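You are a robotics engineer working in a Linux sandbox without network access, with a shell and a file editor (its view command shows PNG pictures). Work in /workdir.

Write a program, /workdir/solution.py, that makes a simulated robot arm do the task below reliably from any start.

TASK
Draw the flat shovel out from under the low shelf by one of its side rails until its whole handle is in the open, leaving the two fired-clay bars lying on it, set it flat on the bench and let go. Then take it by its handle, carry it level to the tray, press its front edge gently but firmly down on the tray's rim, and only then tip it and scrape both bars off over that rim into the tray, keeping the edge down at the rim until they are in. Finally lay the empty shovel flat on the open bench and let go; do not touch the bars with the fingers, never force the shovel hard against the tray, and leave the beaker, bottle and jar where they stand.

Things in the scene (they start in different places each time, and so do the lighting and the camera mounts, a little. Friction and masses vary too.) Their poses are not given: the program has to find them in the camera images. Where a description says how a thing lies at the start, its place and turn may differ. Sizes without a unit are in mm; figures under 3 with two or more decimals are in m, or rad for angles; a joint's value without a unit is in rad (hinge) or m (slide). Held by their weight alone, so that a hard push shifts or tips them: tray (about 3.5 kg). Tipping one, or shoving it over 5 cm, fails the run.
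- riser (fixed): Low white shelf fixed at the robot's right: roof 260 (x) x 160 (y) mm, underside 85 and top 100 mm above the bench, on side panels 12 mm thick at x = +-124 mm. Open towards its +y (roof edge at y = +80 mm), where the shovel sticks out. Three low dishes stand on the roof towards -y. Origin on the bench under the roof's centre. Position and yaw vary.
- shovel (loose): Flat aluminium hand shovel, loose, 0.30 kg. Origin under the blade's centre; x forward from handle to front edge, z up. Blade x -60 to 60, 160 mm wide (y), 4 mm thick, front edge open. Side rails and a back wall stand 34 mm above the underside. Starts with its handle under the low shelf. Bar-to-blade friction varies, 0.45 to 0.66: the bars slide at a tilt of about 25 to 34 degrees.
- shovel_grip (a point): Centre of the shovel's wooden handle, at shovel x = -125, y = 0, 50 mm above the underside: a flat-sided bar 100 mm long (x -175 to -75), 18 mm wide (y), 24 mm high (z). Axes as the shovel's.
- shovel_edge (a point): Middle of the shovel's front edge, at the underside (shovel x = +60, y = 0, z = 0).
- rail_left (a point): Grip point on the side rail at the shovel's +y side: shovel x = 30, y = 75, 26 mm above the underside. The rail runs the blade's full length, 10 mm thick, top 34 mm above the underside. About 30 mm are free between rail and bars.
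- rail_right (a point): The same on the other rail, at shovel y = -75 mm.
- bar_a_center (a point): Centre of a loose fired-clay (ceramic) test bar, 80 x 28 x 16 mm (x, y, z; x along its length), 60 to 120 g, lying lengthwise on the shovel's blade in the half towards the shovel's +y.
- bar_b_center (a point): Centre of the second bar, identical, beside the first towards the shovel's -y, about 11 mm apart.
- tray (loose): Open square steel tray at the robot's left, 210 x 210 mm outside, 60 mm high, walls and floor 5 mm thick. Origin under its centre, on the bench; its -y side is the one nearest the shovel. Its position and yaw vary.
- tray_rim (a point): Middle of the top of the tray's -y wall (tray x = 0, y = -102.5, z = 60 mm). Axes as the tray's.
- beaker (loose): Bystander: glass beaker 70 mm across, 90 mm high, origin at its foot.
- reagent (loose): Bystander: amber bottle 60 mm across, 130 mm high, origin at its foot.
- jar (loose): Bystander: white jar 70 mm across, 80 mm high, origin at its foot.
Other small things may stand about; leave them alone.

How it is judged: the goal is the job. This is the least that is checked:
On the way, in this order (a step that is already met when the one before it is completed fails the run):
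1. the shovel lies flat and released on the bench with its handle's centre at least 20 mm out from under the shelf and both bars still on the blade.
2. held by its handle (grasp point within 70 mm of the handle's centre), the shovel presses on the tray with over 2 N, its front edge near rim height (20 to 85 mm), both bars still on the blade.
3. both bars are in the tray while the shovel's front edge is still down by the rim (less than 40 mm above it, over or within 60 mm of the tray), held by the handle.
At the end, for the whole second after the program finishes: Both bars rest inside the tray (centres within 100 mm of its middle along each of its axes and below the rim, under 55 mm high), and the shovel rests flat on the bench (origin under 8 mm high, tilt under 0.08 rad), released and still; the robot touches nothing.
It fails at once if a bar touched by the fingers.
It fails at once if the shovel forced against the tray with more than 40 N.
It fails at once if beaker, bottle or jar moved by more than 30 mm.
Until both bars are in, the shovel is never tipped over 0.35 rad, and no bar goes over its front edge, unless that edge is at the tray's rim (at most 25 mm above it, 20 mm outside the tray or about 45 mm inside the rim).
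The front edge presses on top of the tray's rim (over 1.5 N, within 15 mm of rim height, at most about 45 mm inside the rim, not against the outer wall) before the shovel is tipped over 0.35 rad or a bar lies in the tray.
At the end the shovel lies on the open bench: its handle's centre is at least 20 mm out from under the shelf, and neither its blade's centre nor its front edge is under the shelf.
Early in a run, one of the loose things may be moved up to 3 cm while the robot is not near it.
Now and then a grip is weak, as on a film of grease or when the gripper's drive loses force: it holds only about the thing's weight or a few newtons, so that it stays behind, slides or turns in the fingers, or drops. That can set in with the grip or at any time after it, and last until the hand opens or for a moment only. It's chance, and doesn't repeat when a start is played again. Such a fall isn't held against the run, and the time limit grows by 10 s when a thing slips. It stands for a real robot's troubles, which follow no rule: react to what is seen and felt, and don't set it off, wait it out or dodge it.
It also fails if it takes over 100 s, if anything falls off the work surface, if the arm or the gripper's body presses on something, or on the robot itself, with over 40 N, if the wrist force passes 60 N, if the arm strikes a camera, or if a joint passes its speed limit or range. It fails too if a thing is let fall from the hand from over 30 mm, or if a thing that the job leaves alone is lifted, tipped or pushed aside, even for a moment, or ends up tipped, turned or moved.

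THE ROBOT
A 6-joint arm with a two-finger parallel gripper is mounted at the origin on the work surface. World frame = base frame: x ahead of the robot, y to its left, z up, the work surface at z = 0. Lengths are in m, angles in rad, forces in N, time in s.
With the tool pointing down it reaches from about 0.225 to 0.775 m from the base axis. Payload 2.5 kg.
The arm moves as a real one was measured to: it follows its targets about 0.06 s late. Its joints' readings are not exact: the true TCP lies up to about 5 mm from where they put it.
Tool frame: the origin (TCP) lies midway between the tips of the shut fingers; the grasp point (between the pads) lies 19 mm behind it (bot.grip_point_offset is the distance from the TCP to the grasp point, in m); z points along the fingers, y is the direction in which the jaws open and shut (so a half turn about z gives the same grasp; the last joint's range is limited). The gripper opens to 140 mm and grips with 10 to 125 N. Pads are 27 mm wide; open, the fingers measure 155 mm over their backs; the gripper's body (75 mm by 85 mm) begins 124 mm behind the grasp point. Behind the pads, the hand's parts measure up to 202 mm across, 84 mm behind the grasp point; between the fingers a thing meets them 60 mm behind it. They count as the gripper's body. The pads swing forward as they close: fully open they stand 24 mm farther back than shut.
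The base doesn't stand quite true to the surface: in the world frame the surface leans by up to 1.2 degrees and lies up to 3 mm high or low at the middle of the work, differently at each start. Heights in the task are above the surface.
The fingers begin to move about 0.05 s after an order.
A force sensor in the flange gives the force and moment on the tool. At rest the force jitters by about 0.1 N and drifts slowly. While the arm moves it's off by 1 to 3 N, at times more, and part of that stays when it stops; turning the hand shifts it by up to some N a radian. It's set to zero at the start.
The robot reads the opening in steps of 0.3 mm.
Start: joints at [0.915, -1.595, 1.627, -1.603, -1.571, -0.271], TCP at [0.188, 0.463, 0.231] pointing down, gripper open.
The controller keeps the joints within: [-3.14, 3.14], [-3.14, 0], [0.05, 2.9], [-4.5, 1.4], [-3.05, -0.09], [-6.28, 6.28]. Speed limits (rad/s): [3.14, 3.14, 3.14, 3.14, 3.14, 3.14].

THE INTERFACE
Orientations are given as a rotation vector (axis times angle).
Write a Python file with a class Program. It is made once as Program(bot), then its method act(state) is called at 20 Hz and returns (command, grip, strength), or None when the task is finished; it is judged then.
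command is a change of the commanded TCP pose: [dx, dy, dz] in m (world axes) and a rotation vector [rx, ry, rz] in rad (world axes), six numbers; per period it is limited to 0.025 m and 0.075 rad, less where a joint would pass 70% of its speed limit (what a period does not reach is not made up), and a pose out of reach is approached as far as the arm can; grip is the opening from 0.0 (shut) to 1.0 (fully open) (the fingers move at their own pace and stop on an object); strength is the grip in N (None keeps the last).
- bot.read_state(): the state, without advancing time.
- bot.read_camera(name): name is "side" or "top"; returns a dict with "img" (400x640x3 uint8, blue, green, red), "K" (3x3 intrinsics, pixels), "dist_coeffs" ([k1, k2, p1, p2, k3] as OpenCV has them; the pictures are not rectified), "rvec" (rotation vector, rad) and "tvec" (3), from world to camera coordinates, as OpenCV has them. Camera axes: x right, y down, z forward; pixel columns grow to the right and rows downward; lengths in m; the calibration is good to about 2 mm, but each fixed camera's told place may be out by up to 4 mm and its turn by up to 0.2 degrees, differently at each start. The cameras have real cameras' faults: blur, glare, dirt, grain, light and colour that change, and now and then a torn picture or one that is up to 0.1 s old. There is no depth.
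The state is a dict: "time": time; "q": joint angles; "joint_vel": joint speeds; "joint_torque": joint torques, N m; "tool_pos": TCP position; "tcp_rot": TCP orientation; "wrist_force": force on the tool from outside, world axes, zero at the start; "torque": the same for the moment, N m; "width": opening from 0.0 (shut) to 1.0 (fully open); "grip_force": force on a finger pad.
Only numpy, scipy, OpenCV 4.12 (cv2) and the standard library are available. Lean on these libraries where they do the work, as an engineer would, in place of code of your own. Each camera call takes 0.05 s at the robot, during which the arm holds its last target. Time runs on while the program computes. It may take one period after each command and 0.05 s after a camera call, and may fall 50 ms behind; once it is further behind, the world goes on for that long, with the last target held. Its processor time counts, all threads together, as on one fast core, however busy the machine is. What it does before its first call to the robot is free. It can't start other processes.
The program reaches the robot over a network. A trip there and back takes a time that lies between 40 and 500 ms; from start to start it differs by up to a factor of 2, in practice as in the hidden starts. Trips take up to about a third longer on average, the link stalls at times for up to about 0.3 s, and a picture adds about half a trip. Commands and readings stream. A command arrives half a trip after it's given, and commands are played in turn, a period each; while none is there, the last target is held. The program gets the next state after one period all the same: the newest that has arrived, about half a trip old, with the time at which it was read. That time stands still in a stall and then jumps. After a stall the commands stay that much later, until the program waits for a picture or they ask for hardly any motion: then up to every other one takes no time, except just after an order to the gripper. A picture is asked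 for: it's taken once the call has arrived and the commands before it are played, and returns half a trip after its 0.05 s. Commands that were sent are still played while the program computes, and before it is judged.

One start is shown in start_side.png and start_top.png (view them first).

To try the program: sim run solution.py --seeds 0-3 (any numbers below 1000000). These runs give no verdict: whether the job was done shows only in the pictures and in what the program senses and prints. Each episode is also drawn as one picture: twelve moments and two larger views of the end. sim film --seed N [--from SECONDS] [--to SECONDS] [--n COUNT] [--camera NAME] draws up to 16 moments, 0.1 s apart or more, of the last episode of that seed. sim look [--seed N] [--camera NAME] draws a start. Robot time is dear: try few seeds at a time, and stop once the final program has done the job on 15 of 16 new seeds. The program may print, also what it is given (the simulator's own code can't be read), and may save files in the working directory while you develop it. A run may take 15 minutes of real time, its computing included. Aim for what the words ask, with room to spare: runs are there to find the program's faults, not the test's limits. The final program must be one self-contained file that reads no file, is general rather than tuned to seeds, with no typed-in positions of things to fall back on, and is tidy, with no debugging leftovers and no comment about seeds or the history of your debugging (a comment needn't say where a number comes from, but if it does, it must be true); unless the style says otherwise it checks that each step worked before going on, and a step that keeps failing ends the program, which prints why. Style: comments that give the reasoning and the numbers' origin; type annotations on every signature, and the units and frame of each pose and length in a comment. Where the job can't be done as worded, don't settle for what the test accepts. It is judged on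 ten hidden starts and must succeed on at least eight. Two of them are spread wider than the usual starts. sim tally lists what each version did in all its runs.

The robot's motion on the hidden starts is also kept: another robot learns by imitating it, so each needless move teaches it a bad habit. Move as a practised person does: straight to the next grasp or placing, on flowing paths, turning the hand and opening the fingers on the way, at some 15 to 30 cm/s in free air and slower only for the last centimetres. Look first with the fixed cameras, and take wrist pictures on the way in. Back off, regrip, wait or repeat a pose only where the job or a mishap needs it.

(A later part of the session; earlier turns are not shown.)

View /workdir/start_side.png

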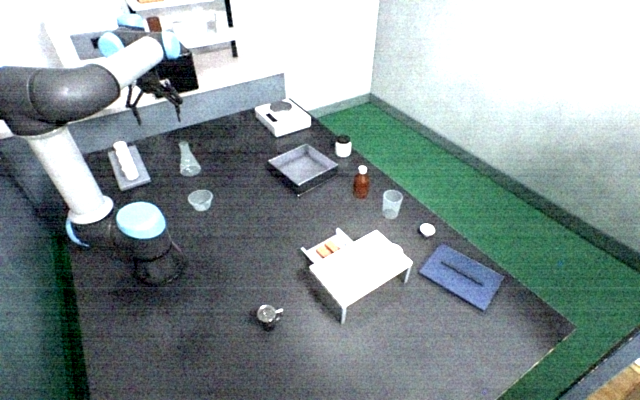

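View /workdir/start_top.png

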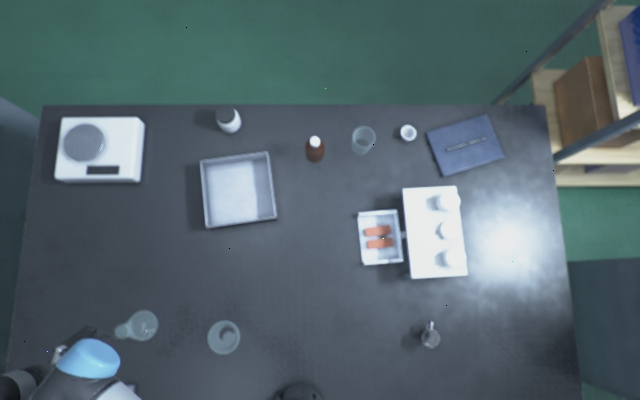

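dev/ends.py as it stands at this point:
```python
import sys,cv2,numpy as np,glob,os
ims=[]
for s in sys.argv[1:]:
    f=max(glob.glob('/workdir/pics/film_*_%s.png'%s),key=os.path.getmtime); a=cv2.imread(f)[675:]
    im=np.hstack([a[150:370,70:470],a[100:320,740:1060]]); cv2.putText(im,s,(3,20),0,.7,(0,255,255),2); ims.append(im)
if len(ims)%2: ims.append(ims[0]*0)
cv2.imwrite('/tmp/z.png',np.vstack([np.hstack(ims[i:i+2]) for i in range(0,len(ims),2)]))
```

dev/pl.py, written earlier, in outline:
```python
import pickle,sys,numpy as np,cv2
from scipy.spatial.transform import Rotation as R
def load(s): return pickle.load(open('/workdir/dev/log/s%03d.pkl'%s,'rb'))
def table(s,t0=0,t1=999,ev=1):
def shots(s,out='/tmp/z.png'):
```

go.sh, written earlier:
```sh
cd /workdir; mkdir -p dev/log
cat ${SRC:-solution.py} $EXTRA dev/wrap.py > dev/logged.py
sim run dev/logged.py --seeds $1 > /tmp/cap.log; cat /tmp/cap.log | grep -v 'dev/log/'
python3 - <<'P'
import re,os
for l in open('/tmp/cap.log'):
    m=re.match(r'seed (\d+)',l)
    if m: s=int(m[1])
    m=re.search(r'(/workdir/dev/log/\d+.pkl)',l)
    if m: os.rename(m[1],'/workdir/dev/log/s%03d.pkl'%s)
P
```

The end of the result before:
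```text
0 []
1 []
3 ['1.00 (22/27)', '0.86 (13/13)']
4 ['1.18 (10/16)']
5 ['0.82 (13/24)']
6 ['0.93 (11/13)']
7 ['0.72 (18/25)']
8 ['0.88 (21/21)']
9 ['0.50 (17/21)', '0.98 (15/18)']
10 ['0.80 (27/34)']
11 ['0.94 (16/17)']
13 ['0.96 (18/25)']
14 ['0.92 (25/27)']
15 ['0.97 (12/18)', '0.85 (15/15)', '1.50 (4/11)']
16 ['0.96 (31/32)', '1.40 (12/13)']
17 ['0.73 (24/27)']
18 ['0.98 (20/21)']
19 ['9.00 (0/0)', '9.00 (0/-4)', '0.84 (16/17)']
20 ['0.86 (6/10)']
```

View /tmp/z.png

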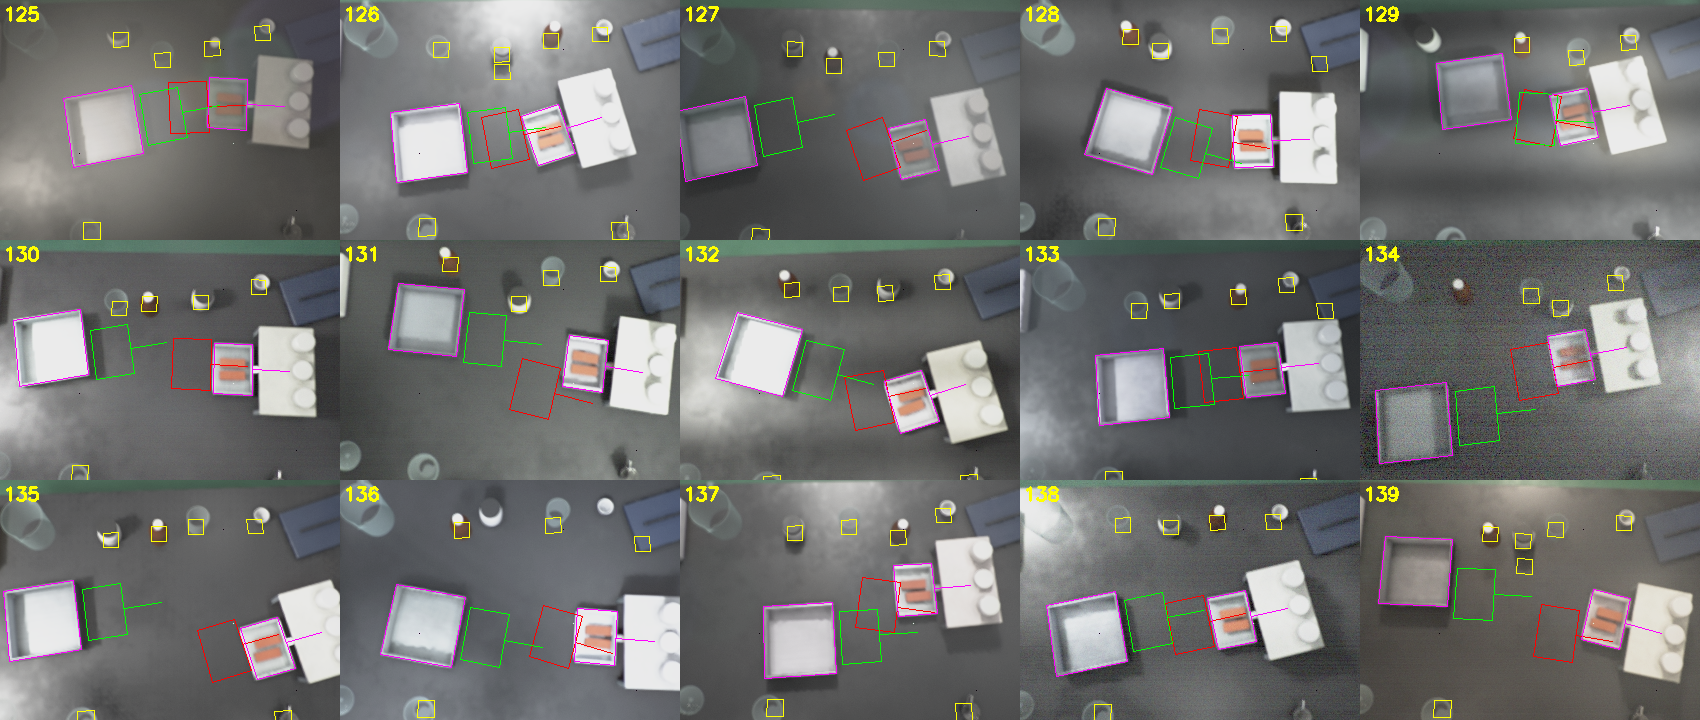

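```bash
cd /workdir; sed -n '/^# -* planning/,$p' solution.py | head -420
```

```bash
cd /workdir; bash dev/go.sh 129-131; bash dev/go.sh 107; cd dev; python3 ends.py 107 129 130 131; python3 -c "
from pl import *
plot([107,129,130,131])"
```

View /tmp/z.png

View /tmp/p.png

```text
# ----------------------------------------------------------------------------- planning

# Where the TCP holds the shovel, in the shovel's frame.
# Rail: the tips stay 12 mm above the blade, more than bench lean and arm error add up to, and
# 18 mm of rail lie between the pads.
RAIL_X, RAIL_Z = 0.020, 0.016
# Handle: 20 mm ahead of its centre, which takes a fifth off the load's moment on the pads.
HANDLE_X, HANDLE_Z = -0.105, 0.050
EDGE = np.array([BLADE.half[0], 0, 0])  # the front edge's middle
OVERLAP = 0.018     # m, front edge past the rim: well clear of both 0 and the allowed 45 mm
SKIM = 0.010        # m, blade above the bench when carried; lean takes up to 6 mm of it
RIM_GAP = 0.020     # m, blade above the rim on the way in; covers lean, sag and arm error

# The shovel's outline (xy, shovel frame), and the hand's two sides when it holds the handle.
BLADE_POINTS = np.array([(x, y) for x in np.linspace(-0.06, 0.06, 5) for y in np.linspace(-0.08, 0.08, 7)
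                         if abs(x) > 0.059 or abs(y) > 0.079])
HANDLE_POINTS = np.array([(x, y) for x in (HANDLE_END, -0.135, -0.095) for y in (-0.009, 0.009)])
SHOVEL_POINTS = np.vstack([BLADE_POINTS, HANDLE_POINTS])
HAND_POINTS = np.array([(HANDLE_X, y) for y in (-0.06, 0, 0.06)])


def travel(spots: Array, other: Array) -> Array:
    """Effort (m) of moving between spots; a turn counts as the sweep of a point 0.15 m out."""
    return np.linalg.norm((spots - other) * [1, 1, 0.15], axis=-1)


@dataclass
class Scene:
    """What the cameras last showed: three spots, and the vessels' world xy."""
    shelf: Array
    tray: Array
    shovel: Array
    vessels: Array

    def gap(self, spots: Array, points: Array, thing: Array, half: Sequence[float]) -> Array:
        """Per shovel spot, the least distance (m) of its points from a rectangle."""
        return box_distance(place_all(spots, points), thing, half).min(axis=1)

    def roof_gap(self, spots: Array, points: Array = SHOVEL_POINTS) -> Array:
        return self.gap(spots, points, self.shelf, SHELF.half)

    def tray_gap(self, spots: Array) -> Array:
        return self.gap(spots, SHOVEL_POINTS, self.tray, TRAY.half)

    def crowding(self, spots: Array, points: Array = SHOVEL_POINTS) -> Array:
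        """Per shovel spot, how far (m) its points come inside 25 mm of the vessels (radius 35 mm)."""
        placed = place_all(spots, points) @ [1, 1j]
        nearest = np.abs(placed[..., None] - self.vessels @ [1, 1j]).min(axis=1)
        return np.maximum(0.060 - nearest, 0).sum(axis=1)

    def handle_is_out(self) -> bool:
        """Whether the whole shovel is clear of the shelf, with room for the hand on its handle."""
        spots = self.shovel[None]
        return self.roof_gap(spots)[0] > 0.004 and self.roof_gap(spots, HAND_POINTS)[0] > 0.020

    def rim_spot(self) -> Array:
        """The shovel's spot when it lies square across the rim: in the middle, unless a vessel
        stands in the way. Shifted 10 mm the blade still dips between the side walls; shifted
        30 mm its corner rests squarely on one, with the bars still well inside."""
        shifts = np.array([0, -0.010, 0.010, -0.030, 0.030])
        along = np.c_[shifts, np.full(len(shifts), RIM_Y + OVERLAP - BLADE.half[0])]
        spots = np.c_[place(self.tray, along), np.full(len(shifts), self.tray[2] + np.pi / 2)]
        return spots[np.argmin(self.crowding(spots) + 0.4 * np.abs(shifts))]

    def resting_cost(self, spots: Array) -> Array:
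        """How far (m) a shovel lying at each spot falls short of its margins."""
        # 15 mm covers the vision's errors; the hand on the handle needs its own room.
        hand = self.roof_gap(spots, HAND_POINTS)
        reach = np.linalg.norm(place_all(spots, np.array([[HANDLE_X, 0], [RAIL_X, RAIL_Y]])), axis=-1)
        return (np.maximum(0.015 - self.roof_gap(spots), 0) + np.maximum(0.015 - self.tray_gap(spots), 0)
                + np.maximum(0.035 - hand, 0) + np.maximum(0.28 - reach.min(axis=1), 0))

    def sliding_cost(self, spots: Array, rail_y: float) -> Array:
        """The same for a shovel on its way out, held by the rail at shovel y = rail_y (m)."""
        cost = np.maximum(0.012 - self.tray_gap(spots), 0)
        cost += np.maximum(0.055 - self.roof_gap(spots, np.array([[RAIL_X, rail_y]])), 0)
        for x in (-PANEL_X, PANEL_X):
            panel = np.array([*place(self.shelf, (x, 0)), self.shelf[2]])
            cost += np.maximum(0.010 - self.gap(spots, SHOVEL_POINTS, panel, (0.006, SHELF.half[1])), 0)
        return cost

    def resting_spot(self, start: Array, rail_y: float | None = None) -> Array:
        """The handiest spot on the open bench for a shovel now at the spot `start`: drawn
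        there by the rail at shovel y = rail_y (m), or carried there if that is None.

        Shelf and tray can stand less than the shovel's length apart; it then has to lie
        askew or to one side, hence a search over place and turn."""
        rim = self.rim_spot()
        unavoidable = self.crowding(rim[None])[0]
        steps = np.mgrid[-20:21, -20:21, -10:11].reshape(3, -1).T * [0.01, 0.01, 0.1]
        spots = np.c_[place(start, steps[:, :2]), start[2] + steps[:, 2]]
        spots = spots[self.roof_gap(spots, np.array([[HANDLE_END, 0]])) > 0.010]
        effort = travel(spots, start) + 0.5 * travel(spots, rim)
        order = np.argsort(effort)
        best_cost, best = np.inf, None
        for batch in np.array_split(order, max(len(order) // 400, 1)):
            if len(batch) == 0 or effort[batch[0]] > best_cost:
                break
            short = self.resting_cost(spots[batch])
            batch, short = batch[short < 0.008], short[short < 0.008]
            ends = spots[batch]
            crowding = self.crowding(ends, np.vstack([SHOVEL_POINTS, HAND_POINTS]))
            for share in (0.25, 0.5, 0.75):
                crowding = np.maximum(crowding, self.crowding(ends + share * (rim - ends)) - unavoidable)
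                if rail_y is not None:
                    between = start + share * (ends - start)
                    short = np.maximum(short, self.sliding_cost(between, rail_y))
                    crowding = np.maximum(crowding, self.crowding(between))
            # Vessels only weigh on the choice, as one of them may be a shadow.
            cost = np.where(short < 0.008, effort[batch] + 20 * short + 8 * crowding, np.inf)
            if len(cost) and cost.min() < best_cost:
                best_cost, best = cost.min(), ends[np.argmin(cost)]
        if best is None:
            raise Failure("no room on the bench for the shovel")
        return best

    def rim_pitch(self) -> float:
        """Pitch (rad) at the rim: level, unless the handle then reaches back over the shelf.
        Its underside would be 2 mm below the roof's top, and 0.1 rad lifts it by some 20 mm."""
        return 0.1 if self.roof_gap(self.rim_spot()[None])[0] < 0.015 else 0.0

    def rim_poses(self, pitches: Sequence[float], z: float) -> Array:
        """The shovel's poses at the rim, whose top is at world height z (m), for pitches (rad).
        It turns about the rim's inner corner, or about its own edge if that lies on a side wall."""
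        spot = self.rim_spot()
        shift = (spot[:2] - self.tray[:2]) @ rot2(self.tray[2])[:, 0]
        pivot = EDGE if abs(shift) > 0.020 else EDGE - [OVERLAP, 0, 0]
        poses = np.tile(shifted(flat(spot, z), pivot), (len(pitches), 1))
        poses[:, 4] = pitches
        return shifted(poses, -pivot)

    def carry_path(self, spot: Array, z: float) -> Array:
        """Shovel poses from just above a spot, where the bench is at world height z (m), to
        just above the rim. It stays low, where a slip spills nothing, and rises for the tray."""
        start = flat(spot, z + SKIM)
        end = self.rim_poses([self.rim_pitch()], z + RIM_Z + RIM_GAP)[0]
        shares = np.linspace(0, 1, 41)
        line = start + shares[:, None] * (end - start)
        spots = spot_of(line)
        near = (self.tray_gap(spots) < 0.014) | (self.roof_gap(spots) < 0.008)
        top = line[max(int(np.argmax(near)) - 1, 0)].copy()
        top[2] = end[2]
        run = np.linalg.norm(top[:2] - start[:2])
        foot = start + (top - start) * max(run - 0.09, 0) / max(run, 1e-6)
        foot[2] = start[2]
        return np.array([start, foot, top, end])


# ------------------------------------------------------------------------------- motion

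PERIOD = 0.05
METRIC = np.array([1, 1, 1, 0.22, 0.22])  # a turn counts as the sweep of a point 0.22 m out
ACCELERATION = 0.7                        # m/s^2; the bars would slide at about 4
FINGERS_DOWN = Rotation.from_euler("X", np.pi)
FULL_OPENING = 0.140


def rounded(corners: Sequence[Array], radius: float) -> Array:
    """Closely spaced poses along a polyline of poses, leaving it at most `radius` (m) before
    each corner to round it with a parabola."""
    points = [corners[0]]
    for corner in corners[1:]:
        if np.linalg.norm((corner - points[-1]) * METRIC) > 1e-4:
            points.append(corner)
    t = np.linspace(0, 1, 24)[1:, None]
    path = [points[0]]
    for before, corner, after in zip(points, points[1:], points[2:]):
        enter, leave = (corner + (p - corner) * min(0.5, radius / np.linalg.norm((p - corner) * METRIC))
                        for p in (before, after))
        path.extend(path[-1] + t * (enter - path[-1]))
        path.extend((1 - t) ** 2 * enter + 2 * t * (1 - t) * corner + t ** 2 * leave)
    path.extend(path[-1] + t * (points[-1] - path[-1]))
    return np.array(path)


def timed(path: Array, speed: float, first: tuple[float, float] = (0, 0),
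          last: tuple[float, float] = (0, 0)) -> Array:
    """One pose per period along a path, at up to `speed` (m/s), easing off in bends and at
    both ends. `first` and `last` are the length (m) and speed (m/s) of slow stretches there."""
    along = np.r_[0, np.cumsum(np.linalg.norm(np.diff(path, axis=0) * METRIC, axis=1))]
    if along[-1] < 1e-4:
        return path[-1:]
    s = np.linspace(0, along[-1], max(int(along[-1] / 0.001), 4))
    poses = np.column_stack([np.interp(s, along, column) for column in path.T])
    bend = np.linalg.norm(np.gradient(np.gradient(poses * METRIC, s, axis=0), s, axis=0), axis=1)
    limit = np.minimum(speed ** 2, ACCELERATION / (uniform_filter1d(bend, 9) + 1e-6))
    for from_end, (length, slow) in ((s, first), (s[-1] - s, last)):
        limit = np.where(from_end < length, np.minimum(limit, slow ** 2), limit)
    limit[[0, -1]] = 0
    # Squared speed may change by 2 * acceleration per metre, forwards and backwards.
    ramp = 2 * ACCELERATION * s
    limit = np.minimum.accumulate(limit - ramp) + ramp
    limit = np.minimum.accumulate((limit + ramp)[::-1])[::-1] - ramp
    v = np.sqrt(np.maximum(limit, 0))
    t = np.r_[0, np.cumsum(2 * np.diff(s) / (v[1:] + v[:-1]))]
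    ticks = np.linspace(0, t[-1], int(np.ceil(t[-1] / PERIOD)) + 1)[1:]
    return np.column_stack([np.interp(ticks, t, column) for column in poses.T])


# ------------------------------------------------------------------------------ the job

ATTEMPTS = 7                  # grasps in all; two do when nothing slips
RAIL_OPENING = 0.032          # m: 11 mm to the rail, and as much from the finger's back to the bars
HANDLE_OPENING = 0.050        # m
RAIL_GRIP, HANDLE_GRIP = 80.0, 125.0  # N; the load hangs 0.1 m ahead of the pads on the handle
RAIL_WIDTH, HANDLE_WIDTH = 0.010, 0.018  # m, between the pads
CLEAR_Z = 0.082               # m, fingertips over the handle's top (62 mm) with room to spare
TIP = 0.72                    # rad, 41 degrees; the bars slide at 34 at the latest
PRESS = 5.0                   # N on the rim
# Measured on this arm with the shovel in hand:
PRESS_LEVER = 0.125           # m, wrist moment per newton on the rim
TIP_MOMENT = 3.4              # N m per sin(pitch), from the weight of hand and shovel
EDGE_STIFFNESS = 3000.0       # N/m, at the front edge, mostly the pads' twist


class Program:
    """Runs the job as one generator of commands, with the newest state in `self.state`."""

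    def __init__(self, bot: Any) -> None:
        self.bot = bot
        # The TCP in the shovel's frame (m) when the handle is held.
        self.handle = np.array([HANDLE_X, 0, HANDLE_Z - bot.grip_point_offset])
        self.state: dict[str, Any] = {}
        self.target = np.zeros(5)         # the commanded TCP pose
        self.opening = FULL_OPENING       # m, commanded
        self.strength = RAIL_GRIP         # N, commanded
        self.held_width = 0.0             # m, the opening read when the grip took hold
        self.tare = np.zeros(3)           # N, world: the empty hand's force before the grasp
        self.tare_moment = 0.0            # N m: its pitch moment
        self.clay_level = 0.0             # grey levels: the bars' colour contrast at the start
        self.tipped = False               # the shovel has been tipped all the way on the rim
        self.emptied = False              # and a picture has borne that out
        self.view: View
        self.scene: Scene
        self.script = self.run()

    def act(self, state: dict[str, Any]) -> Command | None:
        self.state = state
        try:
            return next(self.script, None)
        except Failure as why:
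            print(f"stopped at {state['time']:.1f} s: {why}")
            return None

    def note(self, text: str) -> None:
        print(f"{self.state['time']:.1f} s: {text}")

    # -------------------------------------------------------------- feeling

    def measured(self) -> Array:
        """The TCP's pose as last read."""
        yaw, pitch, _ = (Rotation.from_rotvec(self.state["tcp_rot"]) * FINGERS_DOWN).as_euler("ZYX")
        return np.r_[self.state["tool_pos"], yaw, pitch]

    def width(self) -> float:
        """The opening as last read, m."""
        return self.state["width"] * FULL_OPENING

    def force(self) -> Array:
        """Force (N, world) on the hand since it was last empty."""
        return self.state["wrist_force"] - self.tare

    def moment(self) -> float:
        """Wrist moment (N m) about the hand's pitch axis, less the part that comes of pitching
        it. A load ahead of the hand makes it positive."""
        yaw, pitch = self.measured()[3:]
        reading = float(self.state["torque"] @ [-np.sin(yaw), np.cos(yaw), 0])
        return reading + TIP_MOMENT * np.sin(pitch) - self.tare_moment

    def rim_force(self, free_moment: float) -> float:
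        """Force (N) of the rim on the blade, from the fall in moment below that of the shovel
        hanging free (N m). The force reading itself drifts too much as the hand turns."""
        return (free_moment * np.cos(self.measured()[4]) - self.moment()) / PRESS_LEVER

    def struck(self) -> bool:
        """More force than the load (5 N) and the sensor's errors account for."""
        return bool(np.linalg.norm(self.force()) > 18)

    def grip_failing(self) -> bool:
        """A sound grip keeps its force to 5 % and its width to a step or two of the reading."""
        return (self.state["grip_force"] < 0.75 * self.strength
                or abs(self.width() - self.held_width) > 0.0015)

    def hand_empty(self) -> bool:
        return self.width() < 0.5 * self.held_width

    def lost_or_jammed(self) -> bool:
        """The check at the rim, where some force is meant to be; the tray's limit is 40 N."""
        return self.hand_empty() or bool(np.linalg.norm(self.force()) > 28)

    def grip_or_path_trouble(self) -> bool:
        return self.grip_failing() or self.struck()

    # -------------------------------------------------------------- moving

    def step(self, pose: Array) -> Command:
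        """The command that takes the TCP's target to a pose."""
        turn = (attitude(pose) * attitude(self.target).inv()).as_rotvec()
        shift = pose[:3] - self.target[:3]
        self.target = pose
        return [*shift, *turn], self.opening / FULL_OPENING, self.strength

    def hold(self, seconds: float, until: Callable[[], bool] = lambda: False) -> Steps:
        """Stay put; returns whether `until` came true in time."""
        for _ in range(round(seconds / PERIOD)):
            if until():
                return True
            yield self.step(self.target)
        return until()

    def play(self, poses: Array, stop: Callable[[], bool] = lambda: False) -> Steps:
        """Command one TCP pose per period; returns False if `stop` cut it short."""
        for pose in poses:
            if stop():
                return False
            yield self.step(pose)
        return True

    def reach(self, goal: Array, opening: float) -> Steps:
        """Take the empty hand to a TCP pose, over the shovel rather than through it, setting
        the opening (m) and zeroing the wrist sensor on the way. False if it hit something."""
        corners = [self.target, goal]
        if np.linalg.norm(goal[:2] - self.target[:2]) > 0.004:
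            corners[1:1] = [raised(pose, max(CLEAR_Z - pose[2], 0)) for pose in corners]
        landing = goal[2] < CLEAR_Z - 0.01
        readings = []
        for pose in timed(rounded(corners, 0.035), 0.25, last=(0.02 if landing else 0, 0.07)):
            if pose[2] > 0.045:  # the tips are above the rails and the bars
                self.opening = opening
            if landing and self.measured()[2] < 0.07 and self.force()[2] > 12:
                yield self.step(raised(self.measured(), 0.003))
                return False
            readings.append([*self.force(), self.moment()])
            yield self.step(pose)
        if len(readings) > 10:  # speeding up and slowing down cancel out over a whole move
            offset = np.median(readings, axis=0)
            self.tare = self.tare + offset[:3]
            self.tare_moment += offset[3]
        return True

    def sink(self, floor: float, lead: Callable[[float], float], done: Callable[[], bool]) -> Steps:
        """Lower the TCP until `done` holds for three readings, which outlasts a jolt (then
        True), or to the world height `floor` (m).

        What is felt arrives late, so the target is never further below the last height read
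        than lead(that height), in m. That bounds the force whatever the network does."""
        first = self.target[2]
        streak: set[float] = set()  # the times of those readings
        for _ in range(round(8 / PERIOD)):
            z = self.state["tool_pos"][2]
            streak = streak | {self.state["time"]} if done() else set()
            if len(streak) >= 3:
                return True
            if z < floor + 0.001 and not streak:
                break
            # A fifth of the lead per period is about the pace that the round trip allows.
            lowest = max(min(z, first) - lead(z), floor, self.target[2] - lead(z) / 5)
            yield self.step(raised(self.target, min(lowest - self.target[2], 0)))
        return False

    def grip(self, strength: float, thickness: float) -> Steps:
        """Shut the fingers, and check that they hold something of that thickness (m) firmly.
        While they shut, the surroundings are looked at again."""
        self.opening, self.strength = 0.0, strength
        yield from self.hold(0.15)
        self.look()
        self.track_surroundings()
        firm = yield from self.hold(0.8, lambda: self.state["grip_force"] > 0.85 * strength)
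        self.held_width = self.width()
        # The pads give: the reading is some 4 mm under the true thickness.
        return firm and -0.007 < self.held_width - thickness < 0.002

    def release(self, opening: float) -> Steps:
        """Open to a width (m); the picture taken meanwhile gives the fingers their time."""
        self.opening = opening
        yield from self.hold(0.15)
        self.look()
        if not (yield from self.hold(1.5, lambda: self.width() > opening - 0.006)):
            raise Failure("the gripper does not open")

    def set_down(self, bench: float, askew: bool = False) -> Steps:
        """Lower the shovel until the bench bears it, expected at the TCP height `bench` (m,
        world); returns whether that was felt. If it may hang `askew` from the handle, the pads
        first ease off until they barely touch, so that it can turn flat."""
        if askew:
            self.opening = HANDLE_WIDTH - 0.001
        # The arm gives 1 mm per 20 N, hence the short lead near the bench.
        down = yield from self.sink(
            min(bench, self.handle[2]) - 0.014, lambda z: np.clip((z - bench) / 2, 0.0014, 0.012),
            lambda: self.force()[2] > 2 and self.measured()[2] < bench + 0.012
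            or self.struck() or self.hand_empty())
        if down:
            yield self.step(raised(self.target, self.measured()[2] - self.target[2]))
        return down and not self.hand_empty()

    # -------------------------------------------------------------- seeing

    def look(self) -> View:
        """A new picture from the top camera, which alone sees into blade and tray."""
        shot = self.bot.read_camera("top")
        self.state = self.bot.read_state()
        self.view = View(shot, arm_capsules(self.state["q"], self.width()))
        return self.view

    def locate(self, shape: Outline, expected: Array, reach: float, turn: float,
               taken: Sequence[Placed] = ()) -> Array | None:
        """A thing's spot in the newest picture (arguments as View.find). As a picture may be
        torn, a spot over 8 mm from the expected one has to show in a second picture too."""
        for _ in range(3):
            spot = self.view.find(shape, expected, reach, turn, taken)
            if spot is None or travel(spot, expected) < 0.008:
                return spot
            expected = spot
            self.look()
        return None

    def track_surroundings(self) -> None:
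        """Keep up with the tray and the vessels, which may be nudged by up to 30 mm. Whatever
        is hidden in the newest picture is taken to be where it was."""
        scene = self.scene
```

```text
seed 129: ran (19.92 s, 0.13 s of it while the program computed)
  peaks (forces smoothed over 0.04 s; joint_speed as a share of its limit): {'wrist_N': 18.62, 'joint_speed': 0.36}
  printed:
    18.5 s: done
seed 130: ran (20.63 s, 0.16 s of it while the program computed)
  peaks (forces smoothed over 0.04 s; joint_speed as a share of its limit): {'wrist_N': 20.79, 'joint_speed': 0.34}
  printed:
    19.2 s: done
seed 131: ran (22.36 s, 0.27 s of it while the program computed)
  peaks (forces smoothed over 0.04 s; joint_speed as a share of its limit): {'wrist_N': 27.58, 'joint_speed': 0.33}
  printed:
    20.9 s: done
seed 129 drawn, picture: /workdir/pics/film_92_129.png
seed 130 drawn, picture: /workdir/pics/film_92_130.png
seed 131 drawn, picture: /workdir/pics/film_92_131.png
3 run
seed 107: ran (20.4 s, 0.32 s of it while the program computed)
  peaks (forces smoothed over 0.04 s; joint_speed as a share of its limit): {'wrist_N': 22.52, 'joint_speed': 0.36}
  printed:
    19.0 s: done
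seed 107 drawn, picture: /workdir/pics/film_93_107.png
1 run
```

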